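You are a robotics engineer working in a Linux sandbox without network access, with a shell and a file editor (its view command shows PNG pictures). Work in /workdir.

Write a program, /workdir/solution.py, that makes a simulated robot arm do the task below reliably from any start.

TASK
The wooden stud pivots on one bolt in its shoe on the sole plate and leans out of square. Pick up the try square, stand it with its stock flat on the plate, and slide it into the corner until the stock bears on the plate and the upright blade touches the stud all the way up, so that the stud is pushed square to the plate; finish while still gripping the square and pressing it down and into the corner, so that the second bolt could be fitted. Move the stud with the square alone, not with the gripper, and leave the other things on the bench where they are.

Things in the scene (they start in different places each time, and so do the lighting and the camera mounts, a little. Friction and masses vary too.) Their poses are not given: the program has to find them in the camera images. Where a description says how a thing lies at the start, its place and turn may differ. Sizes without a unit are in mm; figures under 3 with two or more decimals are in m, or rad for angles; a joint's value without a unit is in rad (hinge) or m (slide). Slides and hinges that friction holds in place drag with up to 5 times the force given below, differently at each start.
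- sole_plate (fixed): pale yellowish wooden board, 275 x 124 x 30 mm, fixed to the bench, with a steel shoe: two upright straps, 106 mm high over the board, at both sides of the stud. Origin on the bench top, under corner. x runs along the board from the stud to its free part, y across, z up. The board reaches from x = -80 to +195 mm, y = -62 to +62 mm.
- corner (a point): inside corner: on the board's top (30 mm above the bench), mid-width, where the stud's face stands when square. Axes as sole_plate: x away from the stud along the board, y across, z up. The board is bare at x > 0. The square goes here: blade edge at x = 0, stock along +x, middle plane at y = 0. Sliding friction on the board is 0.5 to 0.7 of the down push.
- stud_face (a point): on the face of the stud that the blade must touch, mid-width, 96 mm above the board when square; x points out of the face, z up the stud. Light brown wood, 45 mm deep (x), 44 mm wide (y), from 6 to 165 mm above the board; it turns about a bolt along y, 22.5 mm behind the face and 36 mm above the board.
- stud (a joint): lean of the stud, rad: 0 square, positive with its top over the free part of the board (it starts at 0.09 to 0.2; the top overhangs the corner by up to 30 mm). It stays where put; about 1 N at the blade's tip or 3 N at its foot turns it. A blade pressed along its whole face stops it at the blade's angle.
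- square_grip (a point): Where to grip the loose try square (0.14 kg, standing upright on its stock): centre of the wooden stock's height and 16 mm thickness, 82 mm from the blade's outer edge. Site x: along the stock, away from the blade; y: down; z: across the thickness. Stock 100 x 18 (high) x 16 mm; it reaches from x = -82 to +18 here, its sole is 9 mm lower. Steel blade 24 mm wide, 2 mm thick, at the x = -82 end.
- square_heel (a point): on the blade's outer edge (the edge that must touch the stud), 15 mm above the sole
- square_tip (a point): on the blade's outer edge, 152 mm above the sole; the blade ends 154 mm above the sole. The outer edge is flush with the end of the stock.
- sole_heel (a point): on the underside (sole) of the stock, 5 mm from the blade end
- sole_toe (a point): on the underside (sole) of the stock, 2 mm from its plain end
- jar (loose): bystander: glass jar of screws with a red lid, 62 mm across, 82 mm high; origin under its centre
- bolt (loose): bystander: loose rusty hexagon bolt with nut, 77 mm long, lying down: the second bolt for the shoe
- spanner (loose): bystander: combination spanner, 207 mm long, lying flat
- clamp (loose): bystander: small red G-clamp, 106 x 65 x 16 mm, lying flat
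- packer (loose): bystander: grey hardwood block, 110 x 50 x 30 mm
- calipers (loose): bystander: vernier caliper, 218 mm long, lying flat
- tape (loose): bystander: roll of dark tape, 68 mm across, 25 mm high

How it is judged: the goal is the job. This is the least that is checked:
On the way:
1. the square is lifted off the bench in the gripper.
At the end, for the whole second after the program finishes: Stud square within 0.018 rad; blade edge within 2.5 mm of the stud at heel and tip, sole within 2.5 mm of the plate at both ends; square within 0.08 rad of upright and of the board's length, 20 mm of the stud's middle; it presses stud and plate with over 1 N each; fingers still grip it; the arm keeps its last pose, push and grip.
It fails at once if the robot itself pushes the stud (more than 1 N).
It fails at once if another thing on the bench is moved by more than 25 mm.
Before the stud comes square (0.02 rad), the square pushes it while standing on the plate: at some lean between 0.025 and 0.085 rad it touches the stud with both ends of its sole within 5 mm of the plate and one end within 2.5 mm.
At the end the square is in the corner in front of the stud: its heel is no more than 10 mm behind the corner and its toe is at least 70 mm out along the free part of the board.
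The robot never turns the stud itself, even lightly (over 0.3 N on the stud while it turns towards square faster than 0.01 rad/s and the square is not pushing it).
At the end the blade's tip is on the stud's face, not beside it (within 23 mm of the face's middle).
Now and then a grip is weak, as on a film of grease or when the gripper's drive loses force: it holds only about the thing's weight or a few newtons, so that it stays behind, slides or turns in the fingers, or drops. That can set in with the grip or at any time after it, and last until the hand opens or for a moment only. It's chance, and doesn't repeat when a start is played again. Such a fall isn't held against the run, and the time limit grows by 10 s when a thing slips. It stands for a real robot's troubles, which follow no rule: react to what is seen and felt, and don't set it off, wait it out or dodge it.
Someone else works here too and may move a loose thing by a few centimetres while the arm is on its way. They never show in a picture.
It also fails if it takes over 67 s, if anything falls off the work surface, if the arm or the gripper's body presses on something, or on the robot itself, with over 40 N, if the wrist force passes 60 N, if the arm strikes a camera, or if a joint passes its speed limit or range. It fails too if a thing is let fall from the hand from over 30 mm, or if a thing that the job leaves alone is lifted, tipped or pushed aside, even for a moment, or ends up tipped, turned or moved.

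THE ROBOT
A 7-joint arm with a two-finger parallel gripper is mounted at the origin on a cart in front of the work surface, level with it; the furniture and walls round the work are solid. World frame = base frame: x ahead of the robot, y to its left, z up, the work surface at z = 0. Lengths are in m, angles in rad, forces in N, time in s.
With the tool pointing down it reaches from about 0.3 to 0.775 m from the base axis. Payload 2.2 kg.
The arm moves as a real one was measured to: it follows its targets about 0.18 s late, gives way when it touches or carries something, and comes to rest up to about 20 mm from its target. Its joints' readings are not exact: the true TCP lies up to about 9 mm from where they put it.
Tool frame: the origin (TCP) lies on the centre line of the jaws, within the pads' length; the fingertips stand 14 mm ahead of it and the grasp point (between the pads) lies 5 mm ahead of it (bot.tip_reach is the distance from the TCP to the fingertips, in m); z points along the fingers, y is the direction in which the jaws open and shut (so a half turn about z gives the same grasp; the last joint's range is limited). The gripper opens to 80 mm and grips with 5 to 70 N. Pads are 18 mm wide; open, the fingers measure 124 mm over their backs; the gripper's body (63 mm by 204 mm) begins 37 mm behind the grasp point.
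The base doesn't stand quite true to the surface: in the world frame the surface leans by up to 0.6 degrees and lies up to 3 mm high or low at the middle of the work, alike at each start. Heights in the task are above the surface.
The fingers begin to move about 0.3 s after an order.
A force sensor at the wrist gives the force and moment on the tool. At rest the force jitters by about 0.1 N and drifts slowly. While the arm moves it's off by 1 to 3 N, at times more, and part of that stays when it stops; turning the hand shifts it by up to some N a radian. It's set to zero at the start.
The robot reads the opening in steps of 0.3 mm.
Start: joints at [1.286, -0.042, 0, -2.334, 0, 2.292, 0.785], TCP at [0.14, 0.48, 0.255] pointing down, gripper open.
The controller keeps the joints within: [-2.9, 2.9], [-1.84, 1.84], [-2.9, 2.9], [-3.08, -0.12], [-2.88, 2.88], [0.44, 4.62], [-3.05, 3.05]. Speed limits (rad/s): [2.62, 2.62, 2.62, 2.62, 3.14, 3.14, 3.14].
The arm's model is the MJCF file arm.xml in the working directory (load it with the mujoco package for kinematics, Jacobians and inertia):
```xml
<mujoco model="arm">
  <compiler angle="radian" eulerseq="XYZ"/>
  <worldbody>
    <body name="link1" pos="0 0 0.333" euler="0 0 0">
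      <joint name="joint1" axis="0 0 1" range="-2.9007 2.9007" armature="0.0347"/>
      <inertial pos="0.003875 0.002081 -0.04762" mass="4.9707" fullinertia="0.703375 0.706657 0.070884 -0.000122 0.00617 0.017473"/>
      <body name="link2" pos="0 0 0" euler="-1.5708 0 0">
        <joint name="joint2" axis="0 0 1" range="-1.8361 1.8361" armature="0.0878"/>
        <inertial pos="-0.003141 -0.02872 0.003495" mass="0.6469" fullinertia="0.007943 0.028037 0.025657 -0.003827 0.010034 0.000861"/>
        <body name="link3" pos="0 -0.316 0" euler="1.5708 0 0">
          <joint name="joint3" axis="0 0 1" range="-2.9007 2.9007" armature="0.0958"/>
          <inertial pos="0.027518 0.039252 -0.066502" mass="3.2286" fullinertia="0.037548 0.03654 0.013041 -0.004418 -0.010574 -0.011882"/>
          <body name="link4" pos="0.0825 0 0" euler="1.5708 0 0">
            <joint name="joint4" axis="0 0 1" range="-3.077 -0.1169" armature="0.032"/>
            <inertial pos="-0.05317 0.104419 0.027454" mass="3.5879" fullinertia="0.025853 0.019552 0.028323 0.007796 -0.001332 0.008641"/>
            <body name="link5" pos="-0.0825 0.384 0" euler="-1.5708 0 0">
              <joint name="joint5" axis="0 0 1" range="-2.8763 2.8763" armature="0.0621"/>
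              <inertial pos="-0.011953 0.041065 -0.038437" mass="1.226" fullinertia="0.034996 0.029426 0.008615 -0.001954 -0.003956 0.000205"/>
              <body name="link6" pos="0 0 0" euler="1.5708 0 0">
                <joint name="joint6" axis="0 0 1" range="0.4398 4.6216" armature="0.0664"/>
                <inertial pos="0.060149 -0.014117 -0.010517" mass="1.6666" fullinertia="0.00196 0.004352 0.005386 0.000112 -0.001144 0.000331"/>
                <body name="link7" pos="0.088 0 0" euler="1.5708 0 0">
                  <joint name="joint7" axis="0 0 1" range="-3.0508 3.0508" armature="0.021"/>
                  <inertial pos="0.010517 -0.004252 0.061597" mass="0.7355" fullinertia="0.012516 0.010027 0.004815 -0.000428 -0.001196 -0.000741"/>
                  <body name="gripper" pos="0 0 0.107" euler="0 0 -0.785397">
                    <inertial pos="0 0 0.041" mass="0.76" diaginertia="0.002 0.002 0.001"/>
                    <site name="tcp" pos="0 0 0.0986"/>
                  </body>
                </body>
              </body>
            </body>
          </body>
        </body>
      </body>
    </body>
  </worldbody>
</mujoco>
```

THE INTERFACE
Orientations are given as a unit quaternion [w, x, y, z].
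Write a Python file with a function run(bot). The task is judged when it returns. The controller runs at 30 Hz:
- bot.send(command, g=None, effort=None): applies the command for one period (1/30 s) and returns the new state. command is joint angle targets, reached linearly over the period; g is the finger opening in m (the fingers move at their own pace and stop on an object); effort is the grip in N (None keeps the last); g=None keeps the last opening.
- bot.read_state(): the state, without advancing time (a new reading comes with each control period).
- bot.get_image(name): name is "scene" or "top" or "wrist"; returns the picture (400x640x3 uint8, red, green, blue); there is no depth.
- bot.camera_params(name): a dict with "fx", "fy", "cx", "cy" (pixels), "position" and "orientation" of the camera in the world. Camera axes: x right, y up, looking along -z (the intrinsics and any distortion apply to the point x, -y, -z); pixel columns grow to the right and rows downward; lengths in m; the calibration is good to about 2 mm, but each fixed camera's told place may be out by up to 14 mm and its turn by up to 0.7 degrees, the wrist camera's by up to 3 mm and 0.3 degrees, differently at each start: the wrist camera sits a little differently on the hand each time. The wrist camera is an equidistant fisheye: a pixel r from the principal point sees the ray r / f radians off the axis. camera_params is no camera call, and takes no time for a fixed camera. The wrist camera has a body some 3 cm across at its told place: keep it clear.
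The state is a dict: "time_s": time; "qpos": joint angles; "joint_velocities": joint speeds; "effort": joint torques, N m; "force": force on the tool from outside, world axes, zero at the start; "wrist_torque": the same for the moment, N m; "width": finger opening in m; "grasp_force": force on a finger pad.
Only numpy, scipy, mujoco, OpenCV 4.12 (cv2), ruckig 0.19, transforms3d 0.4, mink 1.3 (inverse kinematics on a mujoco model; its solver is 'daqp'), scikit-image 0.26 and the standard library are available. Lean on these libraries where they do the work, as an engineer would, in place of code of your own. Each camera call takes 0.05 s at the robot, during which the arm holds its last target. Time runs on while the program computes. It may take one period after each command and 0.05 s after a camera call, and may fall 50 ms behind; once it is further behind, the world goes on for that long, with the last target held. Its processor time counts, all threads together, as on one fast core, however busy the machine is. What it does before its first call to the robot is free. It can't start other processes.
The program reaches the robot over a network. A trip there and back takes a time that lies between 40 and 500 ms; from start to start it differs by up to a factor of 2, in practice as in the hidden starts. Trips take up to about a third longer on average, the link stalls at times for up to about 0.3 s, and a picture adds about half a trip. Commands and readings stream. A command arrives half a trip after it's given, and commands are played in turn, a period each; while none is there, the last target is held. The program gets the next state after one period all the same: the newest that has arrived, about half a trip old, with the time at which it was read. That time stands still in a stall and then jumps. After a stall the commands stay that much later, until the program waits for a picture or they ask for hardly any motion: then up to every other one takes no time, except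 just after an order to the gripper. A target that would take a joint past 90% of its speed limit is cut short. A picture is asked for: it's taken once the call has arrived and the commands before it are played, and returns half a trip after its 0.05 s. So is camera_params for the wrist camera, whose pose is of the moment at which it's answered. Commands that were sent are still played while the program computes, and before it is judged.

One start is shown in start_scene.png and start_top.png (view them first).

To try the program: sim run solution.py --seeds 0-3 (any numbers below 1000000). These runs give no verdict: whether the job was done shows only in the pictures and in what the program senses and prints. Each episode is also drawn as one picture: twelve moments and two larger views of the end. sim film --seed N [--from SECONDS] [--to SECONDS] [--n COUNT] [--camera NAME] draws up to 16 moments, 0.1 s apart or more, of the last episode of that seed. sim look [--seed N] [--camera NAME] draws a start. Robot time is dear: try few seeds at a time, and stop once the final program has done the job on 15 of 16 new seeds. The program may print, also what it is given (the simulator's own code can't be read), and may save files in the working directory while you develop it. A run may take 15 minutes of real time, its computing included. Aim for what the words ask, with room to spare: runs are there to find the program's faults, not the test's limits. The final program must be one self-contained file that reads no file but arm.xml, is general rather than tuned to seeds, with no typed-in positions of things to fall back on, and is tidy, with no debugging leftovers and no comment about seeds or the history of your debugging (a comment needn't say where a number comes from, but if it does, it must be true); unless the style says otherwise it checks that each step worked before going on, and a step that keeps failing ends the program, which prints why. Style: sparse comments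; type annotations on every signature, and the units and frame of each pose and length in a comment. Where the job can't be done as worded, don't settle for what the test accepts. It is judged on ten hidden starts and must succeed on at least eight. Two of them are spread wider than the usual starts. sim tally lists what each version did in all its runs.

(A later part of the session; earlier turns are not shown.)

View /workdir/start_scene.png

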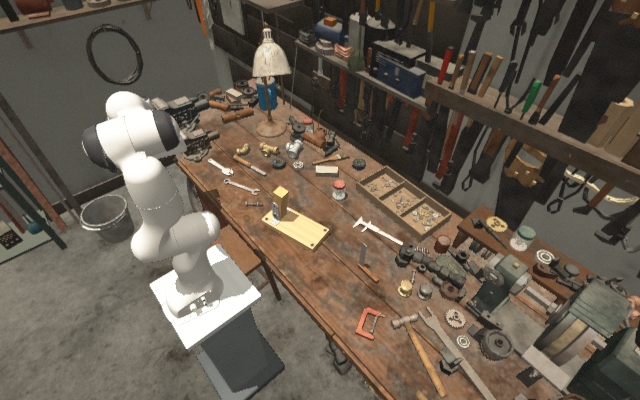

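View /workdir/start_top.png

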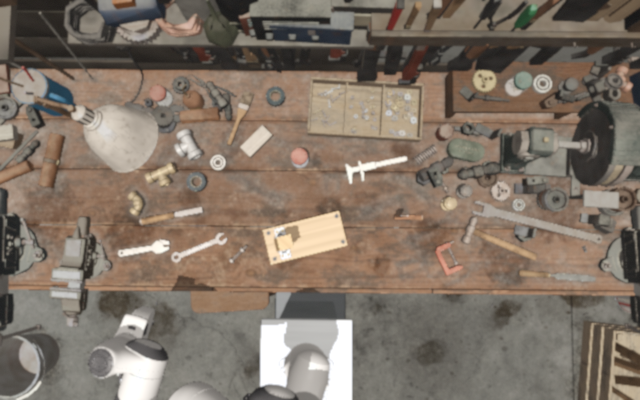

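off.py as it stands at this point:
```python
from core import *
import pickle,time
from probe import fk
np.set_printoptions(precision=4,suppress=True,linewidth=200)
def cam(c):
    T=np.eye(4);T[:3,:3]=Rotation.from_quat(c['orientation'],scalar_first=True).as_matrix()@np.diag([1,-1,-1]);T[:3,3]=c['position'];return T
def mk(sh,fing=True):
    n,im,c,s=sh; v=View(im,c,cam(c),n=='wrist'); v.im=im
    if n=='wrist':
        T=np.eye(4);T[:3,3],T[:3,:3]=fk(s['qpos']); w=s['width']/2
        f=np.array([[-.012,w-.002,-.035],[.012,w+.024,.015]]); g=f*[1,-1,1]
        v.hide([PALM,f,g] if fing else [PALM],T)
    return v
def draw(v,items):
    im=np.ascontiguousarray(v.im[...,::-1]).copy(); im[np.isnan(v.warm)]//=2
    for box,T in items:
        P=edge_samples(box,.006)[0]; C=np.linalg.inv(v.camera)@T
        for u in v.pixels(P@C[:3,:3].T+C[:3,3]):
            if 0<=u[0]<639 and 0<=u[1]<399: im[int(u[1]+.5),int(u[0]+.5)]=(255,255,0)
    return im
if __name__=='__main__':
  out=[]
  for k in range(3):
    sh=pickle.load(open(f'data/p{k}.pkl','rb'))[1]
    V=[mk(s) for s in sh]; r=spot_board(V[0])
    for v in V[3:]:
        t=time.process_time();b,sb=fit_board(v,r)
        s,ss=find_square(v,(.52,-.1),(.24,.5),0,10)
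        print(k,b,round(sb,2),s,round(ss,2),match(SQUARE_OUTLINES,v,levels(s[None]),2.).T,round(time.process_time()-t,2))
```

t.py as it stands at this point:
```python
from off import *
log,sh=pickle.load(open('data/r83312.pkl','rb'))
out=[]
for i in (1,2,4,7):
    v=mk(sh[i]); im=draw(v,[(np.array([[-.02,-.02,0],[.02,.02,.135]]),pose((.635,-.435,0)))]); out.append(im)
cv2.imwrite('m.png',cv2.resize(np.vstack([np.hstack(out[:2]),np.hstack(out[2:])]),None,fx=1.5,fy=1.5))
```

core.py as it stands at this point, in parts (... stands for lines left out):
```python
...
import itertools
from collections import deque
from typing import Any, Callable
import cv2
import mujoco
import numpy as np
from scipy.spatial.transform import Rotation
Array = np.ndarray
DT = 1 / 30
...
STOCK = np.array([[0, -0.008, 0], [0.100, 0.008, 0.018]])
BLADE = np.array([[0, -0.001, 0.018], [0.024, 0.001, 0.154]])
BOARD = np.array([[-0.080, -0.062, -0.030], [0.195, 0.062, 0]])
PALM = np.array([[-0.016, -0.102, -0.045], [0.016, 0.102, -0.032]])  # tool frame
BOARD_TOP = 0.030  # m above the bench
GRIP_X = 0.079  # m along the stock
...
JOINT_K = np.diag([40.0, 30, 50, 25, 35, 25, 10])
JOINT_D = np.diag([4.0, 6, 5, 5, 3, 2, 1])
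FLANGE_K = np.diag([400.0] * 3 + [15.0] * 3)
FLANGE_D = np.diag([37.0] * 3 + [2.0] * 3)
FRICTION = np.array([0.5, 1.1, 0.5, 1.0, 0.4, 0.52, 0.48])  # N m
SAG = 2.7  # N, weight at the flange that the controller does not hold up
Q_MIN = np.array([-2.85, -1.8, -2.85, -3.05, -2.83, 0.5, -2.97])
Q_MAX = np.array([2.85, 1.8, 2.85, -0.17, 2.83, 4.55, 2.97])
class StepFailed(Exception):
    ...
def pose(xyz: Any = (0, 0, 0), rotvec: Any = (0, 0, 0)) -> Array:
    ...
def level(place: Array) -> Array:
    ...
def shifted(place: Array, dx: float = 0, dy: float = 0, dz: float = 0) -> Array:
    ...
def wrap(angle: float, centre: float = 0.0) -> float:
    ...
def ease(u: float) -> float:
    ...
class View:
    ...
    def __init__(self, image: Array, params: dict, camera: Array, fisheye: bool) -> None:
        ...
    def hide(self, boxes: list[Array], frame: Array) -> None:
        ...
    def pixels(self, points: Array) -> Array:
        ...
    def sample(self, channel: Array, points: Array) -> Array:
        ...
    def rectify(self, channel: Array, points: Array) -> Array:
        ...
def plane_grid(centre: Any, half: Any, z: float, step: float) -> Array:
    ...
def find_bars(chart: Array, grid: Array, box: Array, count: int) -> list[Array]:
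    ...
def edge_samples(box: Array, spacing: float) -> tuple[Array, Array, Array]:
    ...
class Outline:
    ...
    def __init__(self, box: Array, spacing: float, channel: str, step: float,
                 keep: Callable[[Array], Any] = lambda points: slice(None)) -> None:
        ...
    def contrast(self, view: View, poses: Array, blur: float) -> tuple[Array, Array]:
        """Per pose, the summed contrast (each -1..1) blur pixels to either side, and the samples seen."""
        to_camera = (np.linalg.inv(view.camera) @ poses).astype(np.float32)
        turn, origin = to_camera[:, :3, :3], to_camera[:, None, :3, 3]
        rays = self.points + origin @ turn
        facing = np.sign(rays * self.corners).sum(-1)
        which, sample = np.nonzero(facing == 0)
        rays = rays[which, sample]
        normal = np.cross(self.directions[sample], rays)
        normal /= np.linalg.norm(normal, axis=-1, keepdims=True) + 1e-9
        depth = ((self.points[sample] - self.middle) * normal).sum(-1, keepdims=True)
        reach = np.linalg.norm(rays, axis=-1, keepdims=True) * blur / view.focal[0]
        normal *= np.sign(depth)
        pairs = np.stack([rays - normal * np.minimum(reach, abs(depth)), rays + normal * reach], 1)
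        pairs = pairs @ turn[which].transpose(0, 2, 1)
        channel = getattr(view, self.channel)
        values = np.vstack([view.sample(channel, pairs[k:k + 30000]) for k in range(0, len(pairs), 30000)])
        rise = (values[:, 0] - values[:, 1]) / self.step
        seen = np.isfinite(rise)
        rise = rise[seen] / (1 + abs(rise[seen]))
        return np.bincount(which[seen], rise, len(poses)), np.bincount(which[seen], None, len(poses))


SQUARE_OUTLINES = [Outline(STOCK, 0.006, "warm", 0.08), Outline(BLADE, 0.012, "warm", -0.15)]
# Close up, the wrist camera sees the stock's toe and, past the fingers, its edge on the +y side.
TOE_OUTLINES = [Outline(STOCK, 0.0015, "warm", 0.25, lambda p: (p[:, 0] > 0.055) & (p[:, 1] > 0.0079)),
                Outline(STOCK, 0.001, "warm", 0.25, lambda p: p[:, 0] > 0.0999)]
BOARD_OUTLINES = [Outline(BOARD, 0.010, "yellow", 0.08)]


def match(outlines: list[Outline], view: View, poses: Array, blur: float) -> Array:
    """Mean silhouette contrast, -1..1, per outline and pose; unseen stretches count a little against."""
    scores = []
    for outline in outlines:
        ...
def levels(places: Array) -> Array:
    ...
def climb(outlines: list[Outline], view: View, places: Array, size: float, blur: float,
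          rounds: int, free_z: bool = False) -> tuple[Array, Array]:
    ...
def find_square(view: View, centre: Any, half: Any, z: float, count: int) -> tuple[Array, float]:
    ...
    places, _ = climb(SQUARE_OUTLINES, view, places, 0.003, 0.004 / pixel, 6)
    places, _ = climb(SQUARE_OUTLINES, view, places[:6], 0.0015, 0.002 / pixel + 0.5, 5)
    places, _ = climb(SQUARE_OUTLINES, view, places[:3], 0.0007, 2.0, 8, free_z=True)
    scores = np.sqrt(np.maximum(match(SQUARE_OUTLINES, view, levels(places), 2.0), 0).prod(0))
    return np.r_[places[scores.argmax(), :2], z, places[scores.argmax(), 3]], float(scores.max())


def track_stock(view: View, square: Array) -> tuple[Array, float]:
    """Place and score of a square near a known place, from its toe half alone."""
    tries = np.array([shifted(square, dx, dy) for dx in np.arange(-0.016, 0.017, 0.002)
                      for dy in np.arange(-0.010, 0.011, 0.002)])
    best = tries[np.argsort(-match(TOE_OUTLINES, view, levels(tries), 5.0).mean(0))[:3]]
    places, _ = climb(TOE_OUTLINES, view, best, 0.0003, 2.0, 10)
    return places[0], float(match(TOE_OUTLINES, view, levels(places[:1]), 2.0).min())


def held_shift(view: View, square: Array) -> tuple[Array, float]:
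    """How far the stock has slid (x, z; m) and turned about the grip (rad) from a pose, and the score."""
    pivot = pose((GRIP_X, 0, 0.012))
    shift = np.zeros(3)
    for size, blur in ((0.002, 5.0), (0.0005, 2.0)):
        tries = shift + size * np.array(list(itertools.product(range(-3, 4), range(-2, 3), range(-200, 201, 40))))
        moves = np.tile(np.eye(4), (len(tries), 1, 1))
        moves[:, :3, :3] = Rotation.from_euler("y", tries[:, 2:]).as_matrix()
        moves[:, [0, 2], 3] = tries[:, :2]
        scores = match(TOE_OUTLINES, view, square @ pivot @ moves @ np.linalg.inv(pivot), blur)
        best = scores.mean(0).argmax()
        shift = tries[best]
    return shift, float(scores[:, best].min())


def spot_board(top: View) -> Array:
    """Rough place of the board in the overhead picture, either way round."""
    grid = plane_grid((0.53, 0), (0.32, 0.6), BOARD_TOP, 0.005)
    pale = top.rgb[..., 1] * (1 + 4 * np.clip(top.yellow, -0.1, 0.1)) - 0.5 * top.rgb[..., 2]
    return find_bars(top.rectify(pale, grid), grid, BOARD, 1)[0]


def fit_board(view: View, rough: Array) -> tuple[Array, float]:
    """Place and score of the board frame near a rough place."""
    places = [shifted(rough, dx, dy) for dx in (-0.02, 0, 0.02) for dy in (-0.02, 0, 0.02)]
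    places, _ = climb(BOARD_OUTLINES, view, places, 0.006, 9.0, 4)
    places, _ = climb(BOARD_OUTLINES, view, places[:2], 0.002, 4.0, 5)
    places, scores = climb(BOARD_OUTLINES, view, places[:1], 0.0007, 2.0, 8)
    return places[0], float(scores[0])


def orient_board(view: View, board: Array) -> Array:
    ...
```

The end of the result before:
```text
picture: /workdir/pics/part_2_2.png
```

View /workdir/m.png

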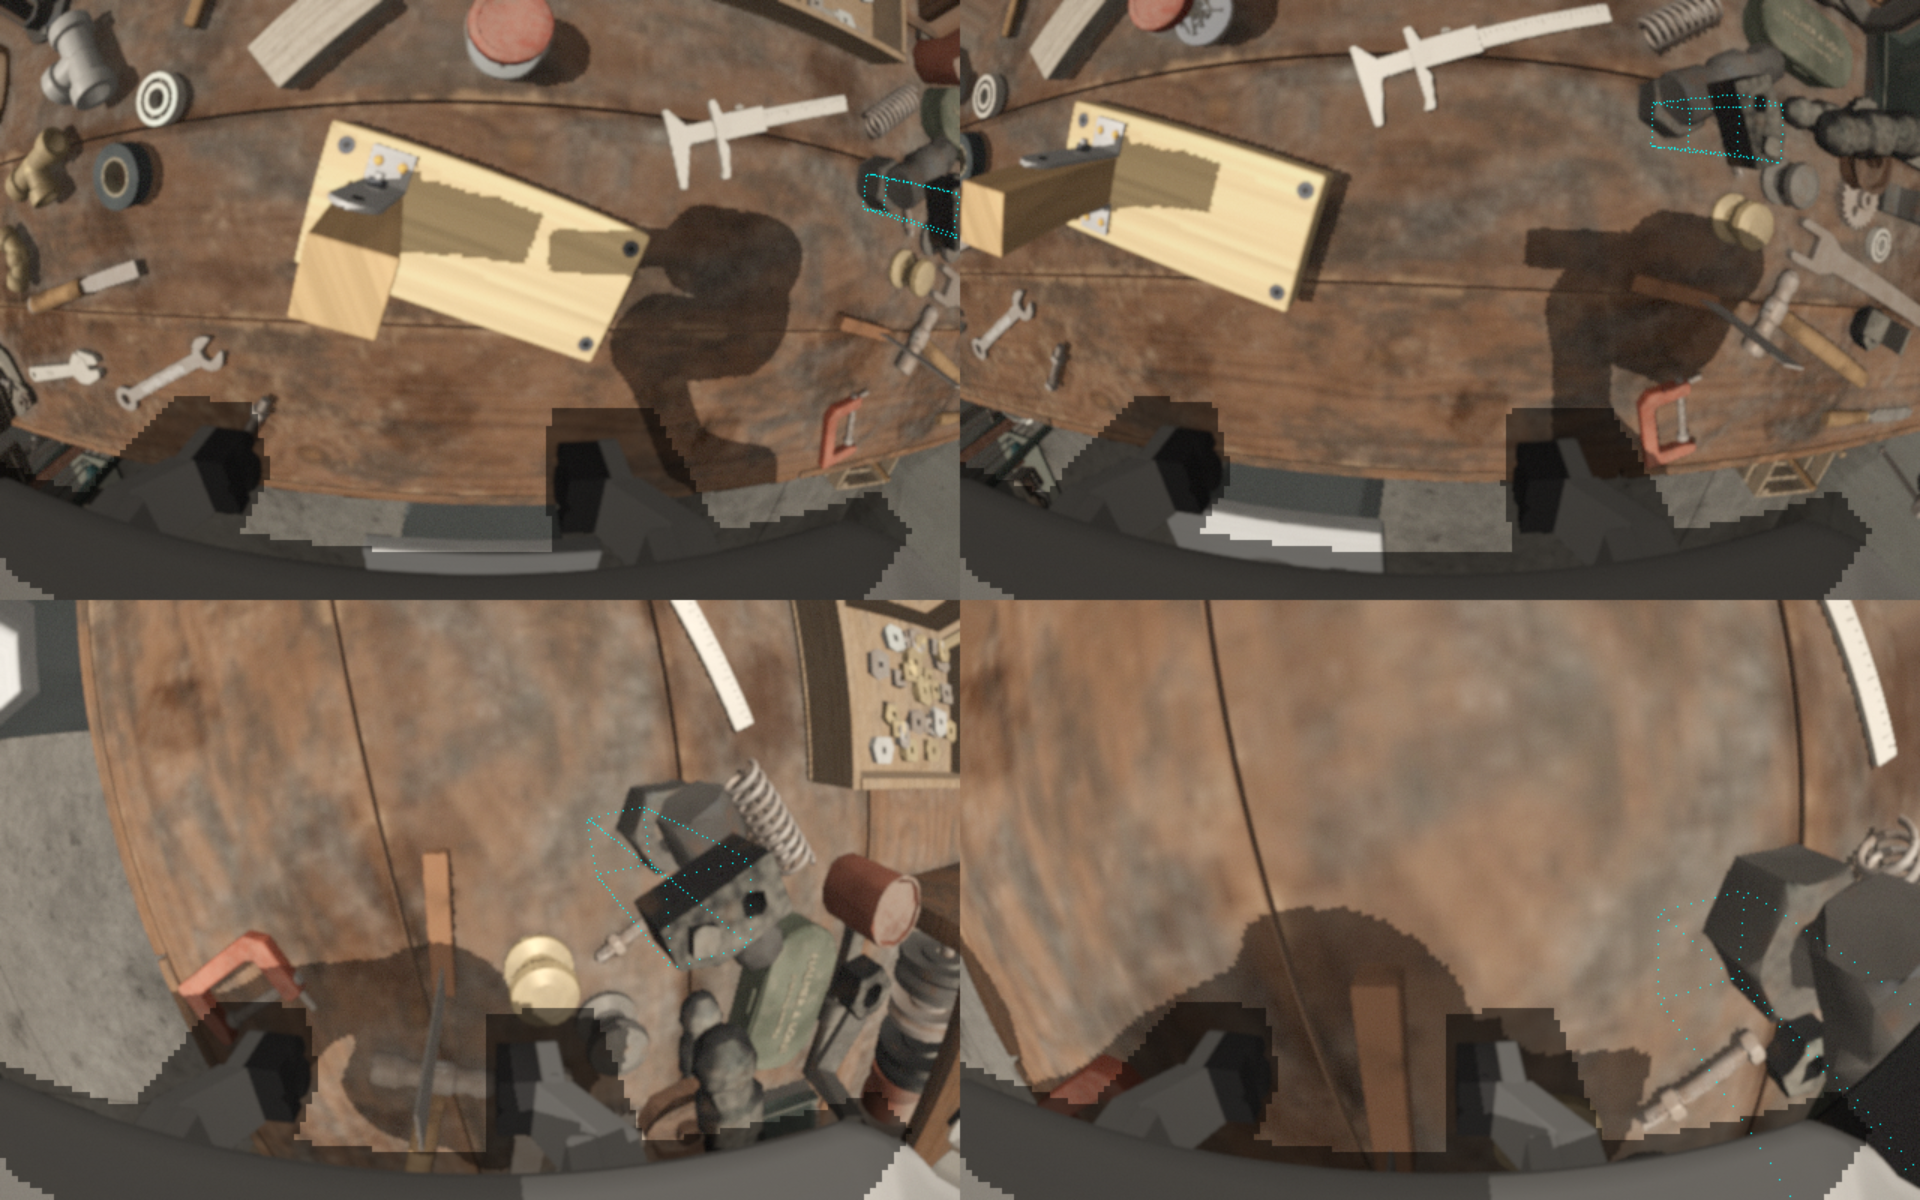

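```bash
cd /workdir; cat > t.py <<'E'
import core
from off import *
def H(s):
    T=np.eye(4);T[:3,3],T[:3,:3]=fk(s[3]['qpos']);return T
D=[]
for f in ('58643','25638','25614','83312','7249','577'):
    log,sh=pickle.load(open(f'data/r{f}.pkl','rb')); g=[]
    for s in sh[1:]:
        if s[3]['width']<.02: g.append((mk(s,False),H(s)))
        elif g: D.append((f,g)); g=[]
    if g: D.append((f,g))
for x0,step in ((.055,.25),(.03,.25),(.03,.6),(.02,1.5)):
    core.TOE_OUTLINES[:]=[Outline(STOCK, 0.0015, "warm", step, lambda p: (p[:, 0] > x0) & (p[:, 1] > 0.0079)),Outline(STOCK, 0.001, "warm", step, lambda p: p[:, 0] > 0.0999)]
    print(x0,step)
    for f,g in D:
        v,T=g[0]; sq=shifted(np.r_[T[:3,3]-(0,0,.0178),np.arctan2(T[1,0],T[0,0])],-.078)
        G=np.linalg.inv(T)@level(track_stock(v,sq)[0])
        r=[held_shift(v,T@G) for v,T in g]
        print(f,' '.join(f"({s[0]*1e3:4.1f} {s[1]*1e3:4.1f} {s[2]:5.2f} {c:.2f})" for s,c in r))
E
python t.py; for s in $(seq 100 135); do sim look --seed $s --camera top; done | tail -1
python -c "
import cv2,numpy as np
I=[cv2.imread(f'pics/look_{i}.png')[110:290,190:490] for i in range(9,45)]
cv2.imwrite('m.png',np.vstack([np.hstack(I[i:i+6]) for i in range(0,36,6)]))"
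```

View /workdir/m.png

```text
0.055 0.25
58643 ( 0.0  0.0 -0.06 0.23) ( 0.0  0.5 -0.06 0.22) (-0.5 -0.5 -0.04 0.33) (-0.5 -0.5 -0.02 0.34) (-0.5 -0.5 -0.02 0.35)
25638 ( 0.0 -0.5 -0.14 0.24) ( 0.0  0.0 -0.06 0.21) (-0.5  0.0 -0.06 0.24) (-0.5 -0.5 -0.06 0.23) ( 0.0  0.0 -0.02 0.24)
25614 ( 0.0  0.0  0.00 0.34) ( 0.0  0.0  0.00 0.35) ( 1.0 -2.0 -0.22 0.35)
25614 ( 0.0  0.0 -0.06 0.32) ( 0.0  0.0  0.00 0.35) (-0.5 -0.5 -0.02 0.35) (-1.0 -1.0 -0.02 0.27) (-0.5 -0.5  0.02 0.27)
83312 ( 0.0  0.0 -0.06 0.17) ( 0.0  0.0 -0.06 0.17) (-0.5 -0.5  0.06 0.35) (-1.0 -1.0  0.02 0.29) (-1.0 -1.0  0.02 0.29)
7249 (-0.5 -0.5 -0.14 0.21) (-0.5 -0.5 -0.14 0.19) ( 0.0 -0.5 -0.14 0.28) (-0.5 -0.5 -0.14 0.26) (-1.0 -1.0 -0.06 0.33)
577 ( 0.0  0.0 -0.06 0.21) ( 0.0  0.0 -0.14 0.21) ( 0.0  0.0 -0.06 0.23) (-0.5 -0.5 -0.08 0.32) (-0.5 -0.5 -0.06 0.33)
0.03 0.25
58643 ( 0.0  0.0 -0.02 0.23) ( 0.5  1.0 -0.02 0.23) (-0.5 -0.5 -0.04 0.33) (-0.5 -0.5 -0.02 0.34) (-0.5 -0.5 -0.02 0.35)
25638 ( 0.0  0.0 -0.06 0.25) ( 0.0  0.0 -0.06 0.21) (-0.5  0.0 -0.06 0.24) (-0.5 -0.5 -0.04 0.23) ( 0.0  0.0 -0.02 0.24)
25614 ( 0.0  0.0  0.00 0.34) ( 0.0  0.0  0.00 0.35) ( 1.0 -2.0 -0.22 0.35)
25614 ( 0.0  0.0 -0.06 0.32) ( 0.0  0.0  0.00 0.35) (-0.5 -0.5 -0.02 0.35) (-1.0 -1.0 -0.02 0.27) (-0.5 -0.5  0.02 0.27)
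83312 ( 0.0  0.0 -0.06 0.17) ( 0.0  0.0 -0.06 0.17) (-0.5 -0.5  0.06 0.35) (-1.0 -1.0  0.02 0.29) (-1.0 -1.0  0.02 0.29)
7249 (-0.5 -0.5 -0.14 0.21) (-0.5 -0.5 -0.14 0.19) ( 0.0  0.0 -0.02 0.30) (-0.5 -0.5 -0.14 0.26) (-1.0 -1.0 -0.06 0.33)
577 ( 0.0  0.0 -0.06 0.21) ( 0.0  0.0 -0.14 0.21) ( 0.0  0.0 -0.06 0.23) (-0.5 -0.5 -0.08 0.32) (-0.5 -0.5 -0.06 0.33)
0.03 0.6
58643 ( 0.0  0.0 -0.06 0.11) ( 0.5  1.0 -0.02 0.11) (-0.5 -0.5 -0.04 0.18) (-0.5 -0.5 -0.02 0.19) (-0.5 -0.5 -0.02 0.20)
25638 ( 0.0  0.0 -0.06 0.13) ( 0.0  0.0 -0.06 0.10) (-0.5 -1.0 -0.08 0.12) (-0.5 -0.5 -0.04 0.12) (-0.5 -1.0 -0.04 0.12)
25614 ( 0.0  0.0  0.00 0.19) ( 0.0  0.0  0.00 0.20) ( 1.0 -2.0 -0.22 0.19)
25614 ( 0.0  0.0 -0.02 0.17) ( 0.0  0.0  0.00 0.19) ( 0.0  0.0  0.00 0.19) (-0.5 -0.5 -0.02 0.14) (-0.5 -0.5  0.02 0.14)
83312 ( 0.0  0.0 -0.06 0.08) ( 0.0  0.0 -0.06 0.08) (-0.5 -0.5  0.06 0.20) (-1.0 -1.0  0.02 0.15) (-1.0 -1.0  0.02 0.15)
7249 (-0.5 -1.0 -0.14 0.11) ( 0.0  0.0 -0.04 0.10) ( 0.0  0.0 -0.02 0.16) (-1.0 -1.0 -0.14 0.13) (-1.0 -1.0 -0.06 0.18)
577 ( 0.0  0.0 -0.06 0.10) ( 0.0  0.0 -0.06 0.10) ( 0.0  0.0 -0.06 0.12) (-0.5 -0.5 -0.04 0.17) ( 0.0  0.0  0.02 0.18)
0.02 1.5
58643 ( 0.0  0.0 -0.06 0.05) ( 0.5  1.0 -0.02 0.05) (-0.5 -0.5 -0.04 0.09) (-0.5 -0.5 -0.02 0.09) (-0.5 -0.5 -0.02 0.09)
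25638 ( 0.0  0.0 -0.06 0.06) ( 0.0  0.0 -0.06 0.05) (-0.5 -0.5 -0.08 0.05) (-0.5 -0.5 -0.04 0.05) (-0.5 -1.0 -0.04 0.05)
25614 ( 0.0  0.0  0.00 0.09) ( 0.0  0.0  0.00 0.09) ( 1.0 -2.0 -0.18 0.09)
25614 ( 0.0  0.0 -0.02 0.08) ( 0.0  0.0  0.00 0.09) ( 0.0  0.0  0.00 0.09) (-0.5 -0.5 -0.02 0.06) (-0.5 -0.5  0.02 0.06)
83312 ( 0.0  0.0 -0.06 0.03) ( 0.0  0.0 -0.06 0.04) (-0.5 -0.5  0.06 0.09) (-1.0 -1.0  0.02 0.07) (-1.0 -1.0  0.02 0.07)
7249 (-0.5 -1.0 -0.14 0.05) ( 0.0  0.0 -0.04 0.04) ( 0.0  0.0 -0.02 0.07) (-1.0 -1.0 -0.14 0.06) (-1.0 -1.0 -0.06 0.09)
577 ( 0.0  0.0 -0.06 0.04) ( 0.0  0.0 -0.06 0.05) ( 0.0  0.0 -0.06 0.05) (-0.5 -0.5 -0.06 0.08) (-0.5 -0.5 -0.04 0.08)
picture: /workdir/pics/look_44.png
```

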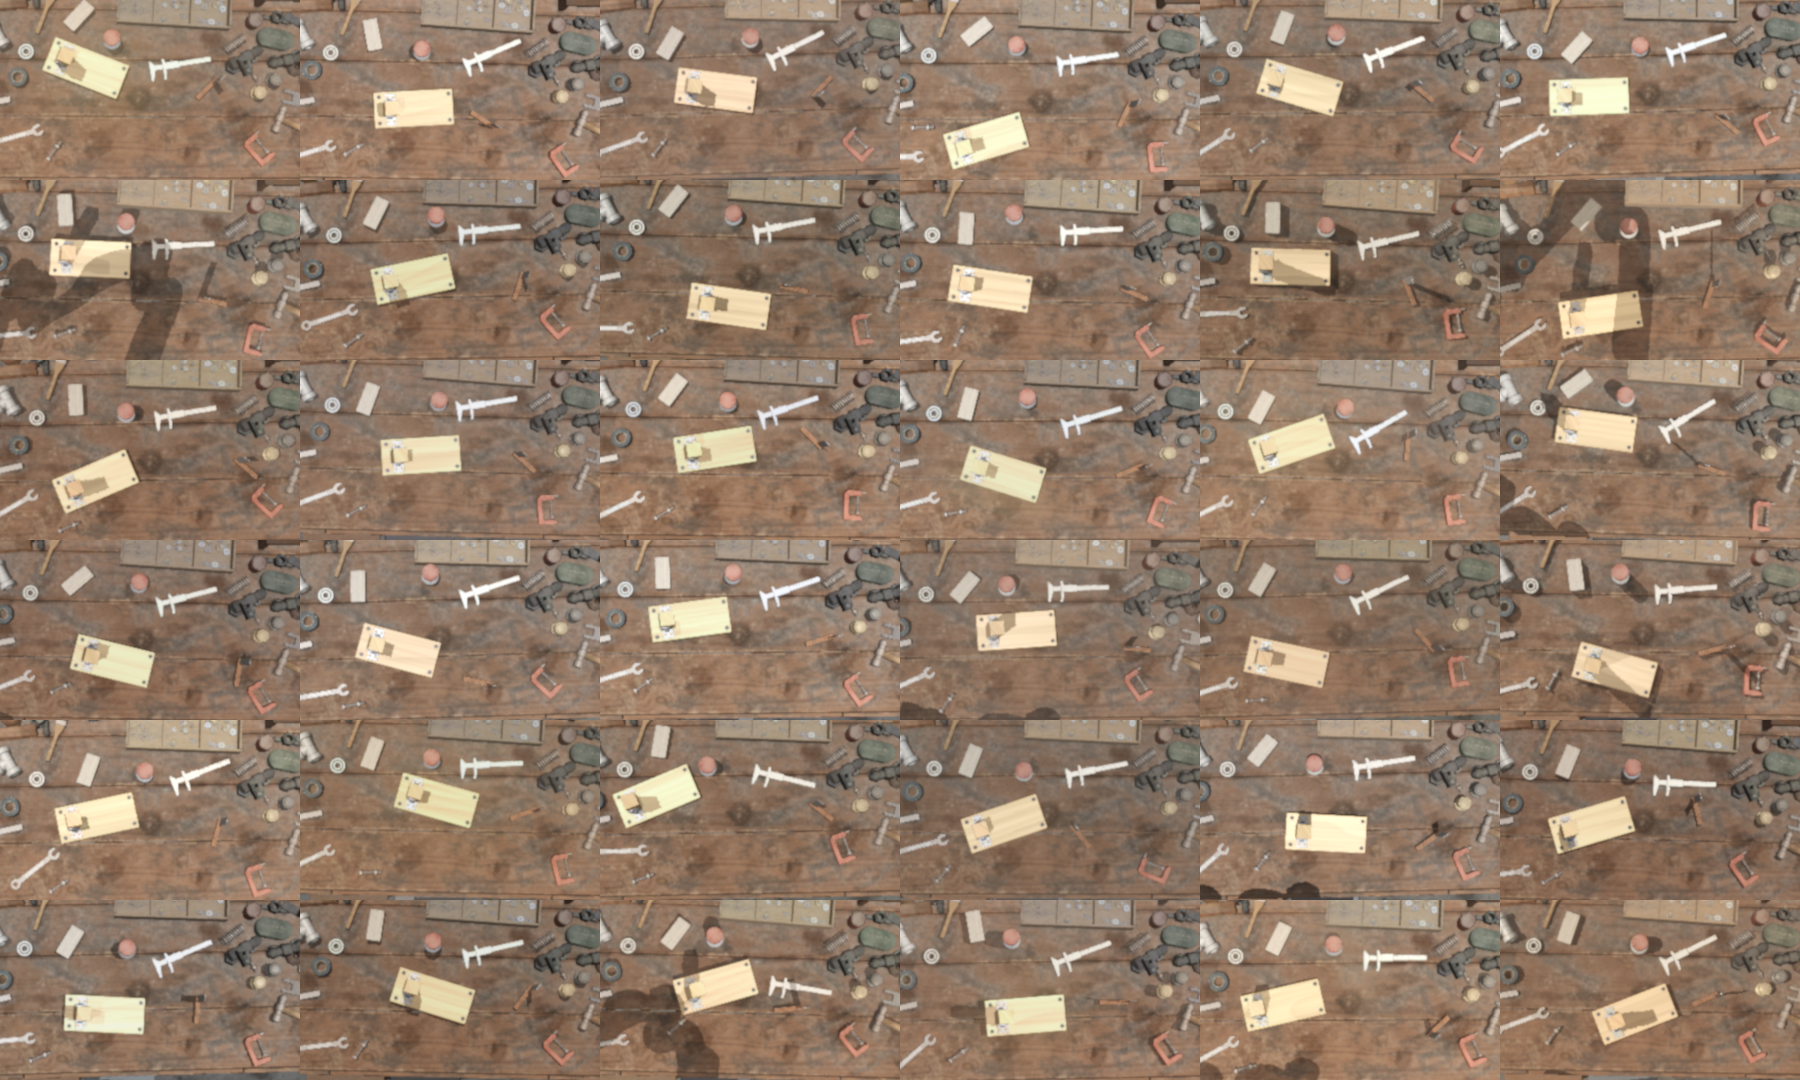

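```bash
cd /workdir; python - <<'E'
s=open('core.py').read()
a=s.index("def held_shift(");b=s.index("def spot_board")
s=s[:a]+'''def held_edges(view: View, square: Array) -> Array:
    """Offsets (m) of three edges of the gripped stock from where a pose puts them; inf for one not seen.

    The edges are the top's +y edge behind and ahead of the fingers, and the toe's lower edge.
    """
    across = np.arange(-0.007, 0.007, 0.0001)
    offsets = []
    for first, last, outward in (((0.052, 0.008, 0.018), (0.066, 0.008, 0.018), (0, 1, 0)),
                                 ((0.084, 0.008, 0.018), (0.096, 0.008, 0.018), (0, 1, 0)),
                                 ((0.1, -0.005, 0), (0.1, 0.005, 0), (1, 0, 0))):
        points = np.linspace(first, last, 24)[:, None] + across[:, None] * outward
        chart = view.rectify(view.warm, points @ square[:3, :3].T + square[:3, 3])
        profile = np.ma.masked_invalid(chart).mean(0).filled(np.nan)
        drop = np.nan_to_num(profile[:-14] - profile[14:])
        offsets.append(across[drop.argmax() + 7] if drop.max() > 0.02 else np.inf)
    return np.array(offsets)


'''+s[b:]
s=s.replace('''def fit_board''','''def spot_jar(top: View, near: Array) -> Array | None:
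    """World (x, y) of the jar's red lid in the overhead picture, if it stands near a place, m."""
    grid = plane_grid(near[:2], (0.3, 0.3), JAR_HEIGHT, 0.004)
    red = -np.nan_to_num(top.rectify(top.yellow, grid))
    radius = np.hypot(*np.mgrid[-12:13, -12:13]) * 0.004
    lid, ring = radius < JAR_RADIUS - 0.004, abs(radius - JAR_RADIUS - 0.01) < 0.006
    score = cv2.filter2D(red, -1, lid / lid.sum() - ring / ring.sum())
    print("DBG jar", score.max())
    return grid.reshape(-1, 3)[score.argmax(), :2] if score.max() > 0.08 else None


def fit_board''')
s=s.replace("GRIP_X =","JAR_RADIUS, JAR_HEIGHT = 0.031, 0.082  # m\nGRIP_X =")
a=s.index("# Close up");b=s.index("BOARD_OUTLINES =")
s=s[:a]+'''# Close up: the stock's +y side, its toe, and its -y side, which a closed finger hides.
TOE_OUTLINES = [Outline(STOCK, 0.0015, "warm", 0.25, lambda p: (p[:, 0] > 0.03) & (p[:, 1] > 0.0079)),
                Outline(STOCK, 0.001, "warm", 0.25, lambda p: p[:, 0] > 0.0999),
                Outline(STOCK, 0.0015, "warm", 0.25, lambda p: (p[:, 0] > 0.03) & (p[:, 1] < -0.0079))]
'''+s[b:]
a=s.index("def track_stock(");b=s.index("def held_edges")
s=s[:a]+'''def track_stock(view: View, square: Array, outlines: list[Outline]) -> tuple[Array, float]:
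    """Place and score of a square near a known place, from its toe half alone."""
    tries = np.array([shifted(square, dx, dy) for dx in np.arange(-0.016, 0.017, 0.002)
                      for dy in np.arange(-0.012, 0.013, 0.002)])
    best = tries[np.argsort(-match(outlines, view, levels(tries), 5.0).mean(0))[:3]]
    places, _ = climb(outlines, view, best, 0.0003, 2.0, 10)
    scores = match(outlines, view, levels(places[:1]), 2.0)
    return places[0], float(np.maximum(scores, 0).prod() ** (1 / len(outlines)))


'''+s[b:]
open('core.py','w').write(s)
s=open('t.py').read()
s=s[:s.index("for x0")]+'''for f,g in D:
    v,T=g[0]; sq=shifted(np.r_[T[:3,3]-(0,0,.0178),np.arctan2(T[1,0],T[0,0])],-.078)
    G=np.linalg.inv(T)@level(track_stock(v,sq,TOE_OUTLINES[:2])[0])
    r=np.array([held_edges(v,T@G) for v,T in g])*1e3
    print(f,r[0].round(1),*(r[1:]-r[0]).round(1))
log,sh=pickle.load(open('data/r7249.pkl','rb'))
for i in (4,5): print(track_stock(mk(sh[i],False),np.array([ 0.4896, -0.2123,  0.0069*(i==5), -1.9297]),TOE_OUTLINES))
print(track_stock(mk(sh[4],False),np.array([ 0.4896+.03, -0.2123,  0, -1.9297]),TOE_OUTLINES))
c=sh[0][2]; out=[]
for i in range(9,45):
    im=cv2.imread(f'pics/look_{i}.png')[...,::-1]; v=View(im,c,cam(c),False); v.im=im
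    b=spot_board(v); j=spot_jar(v,shifted(b,.0575))
    it=[(BOARD,level(b))]+([(np.array([[-.031,-.031,.08],[.031,.031,.082]]),pose((*j,0)))] if j is not None else [])
    out.append(draw(v,it)[110:290,190:490])
cv2.imwrite('m.png',np.vstack([np.hstack(out[i:i+6]) for i in range(0,36,6)]))
'''
open('t.py','w').write(s)
E
python t.py | tr '\n' '|' | sed 's/|DBG jar//g' | tr '|' '\n'
```

View /workdir/m.png

```text
58643 [-0.1  0.1 -0.1] [0.2 0.1 0.1] [-0.5 -0.1  0. ] [-0.5 -0.1 -0.2] [-0.4 -0.2 -0.1]
25638 [0.2 0.1 0.1] [0.1 0.1 0. ] [-0.9  0.  -0.4] [-0.4  0.  -0.3] [-0.4  0.  -0.2]
25614 [ 0.3 -0.1  0.2] [ 0.1  0.  -0.1] [-3.1 -0.1  1.4]
25614 [0.  0.  0.1] [ 0.4 -0.1  0. ] [-0.1 -0.1  0. ] [-0.5 -0.1 -0.4] [ 0.  -0.1 -0.2]
83312 [ 0.3 -0.1  0.2] [0.2 0.  0. ] [ 0.  -0.1 -0.1] [-0.5 -0.2 -0.7] [-0.7 -0.1 -0.4]
7249 [-0.8  0.1  0. ] [0. 0. 0.] [0. 0. 0.] [ 0.   0.  -0.3] [ 0.   0.  -0.5]
577 [-0.2  0.2  0.1] [-0.2  0.   0.1] [0.3 0.  0. ] [-0.5  0.  -0.4] [-0.4  0.  -0.2]
(array([ 0.491 , -0.2033,  0.    , -1.9237]), 0.18551142822217964)
(array([ 0.4847, -0.2141,  0.0069, -1.9417]), 0.15395896351191565)
(array([ 0.533 , -0.2092,  0.    , -1.9537]), 0.0247032492763977) 0.14013256 0.14129934 0.1356157 0.0512587 0.1542453 0.13871354 0.14710611 0.15340546 0.043100007 0.14623494 0.15557459 0.14972684 0.15182315 0.13847932 0.14369963 0.1333876 0.12897451 0.14715396 0.11545837 0.14429851 0.13888305 0.13831778 0.12974453 0.038487148 0.13289247 0.14339772 0.15007772 0.14981121 0.15096761 0.15351291 0.14434281 0.1528446 0.14827938 0.12079481 0.12095674 0.13718028
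```

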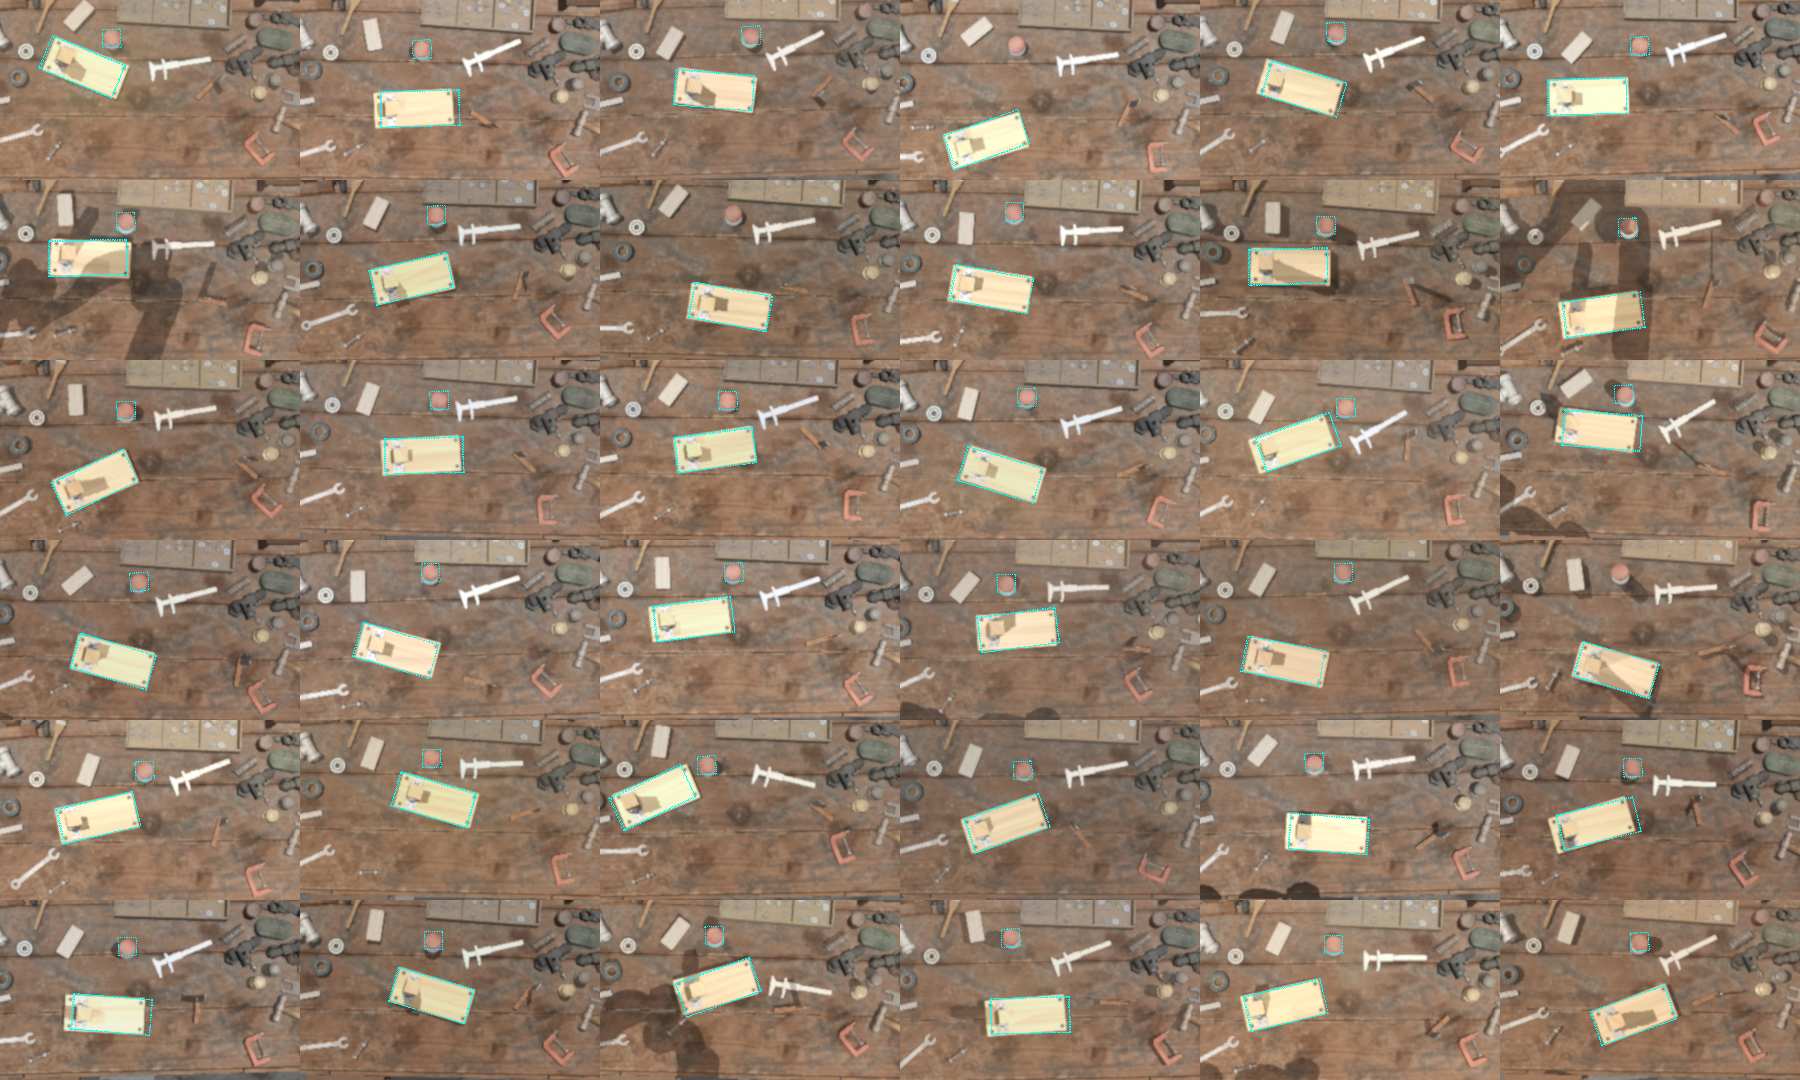

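```bash
cd /workdir; cat > t2.py <<'E'
from off import *
log,sh=pickle.load(open('data/r7249.pkl','rb'))
o=[]
for i in (3,4,5):
    v=mk(sh[i],False); s=track_stock(v,np.array([ 0.4896, -0.2123,  0.0069*(i==5), -1.9297]),TOE_OUTLINES)[0]
    o.append(np.vstack([draw(v,[(STOCK,level(s))])[140:390,180:400],cv2.cvtColor(np.clip(np.nan_to_num(v.warm[140:390,180:400]-.2)*600,0,255).astype('u1'),8)]))
cv2.imwrite('m.png',cv2.resize(np.hstack(o),None,fx=2.5,fy=2.5))
E
python t2.py
```

View /workdir/m.png

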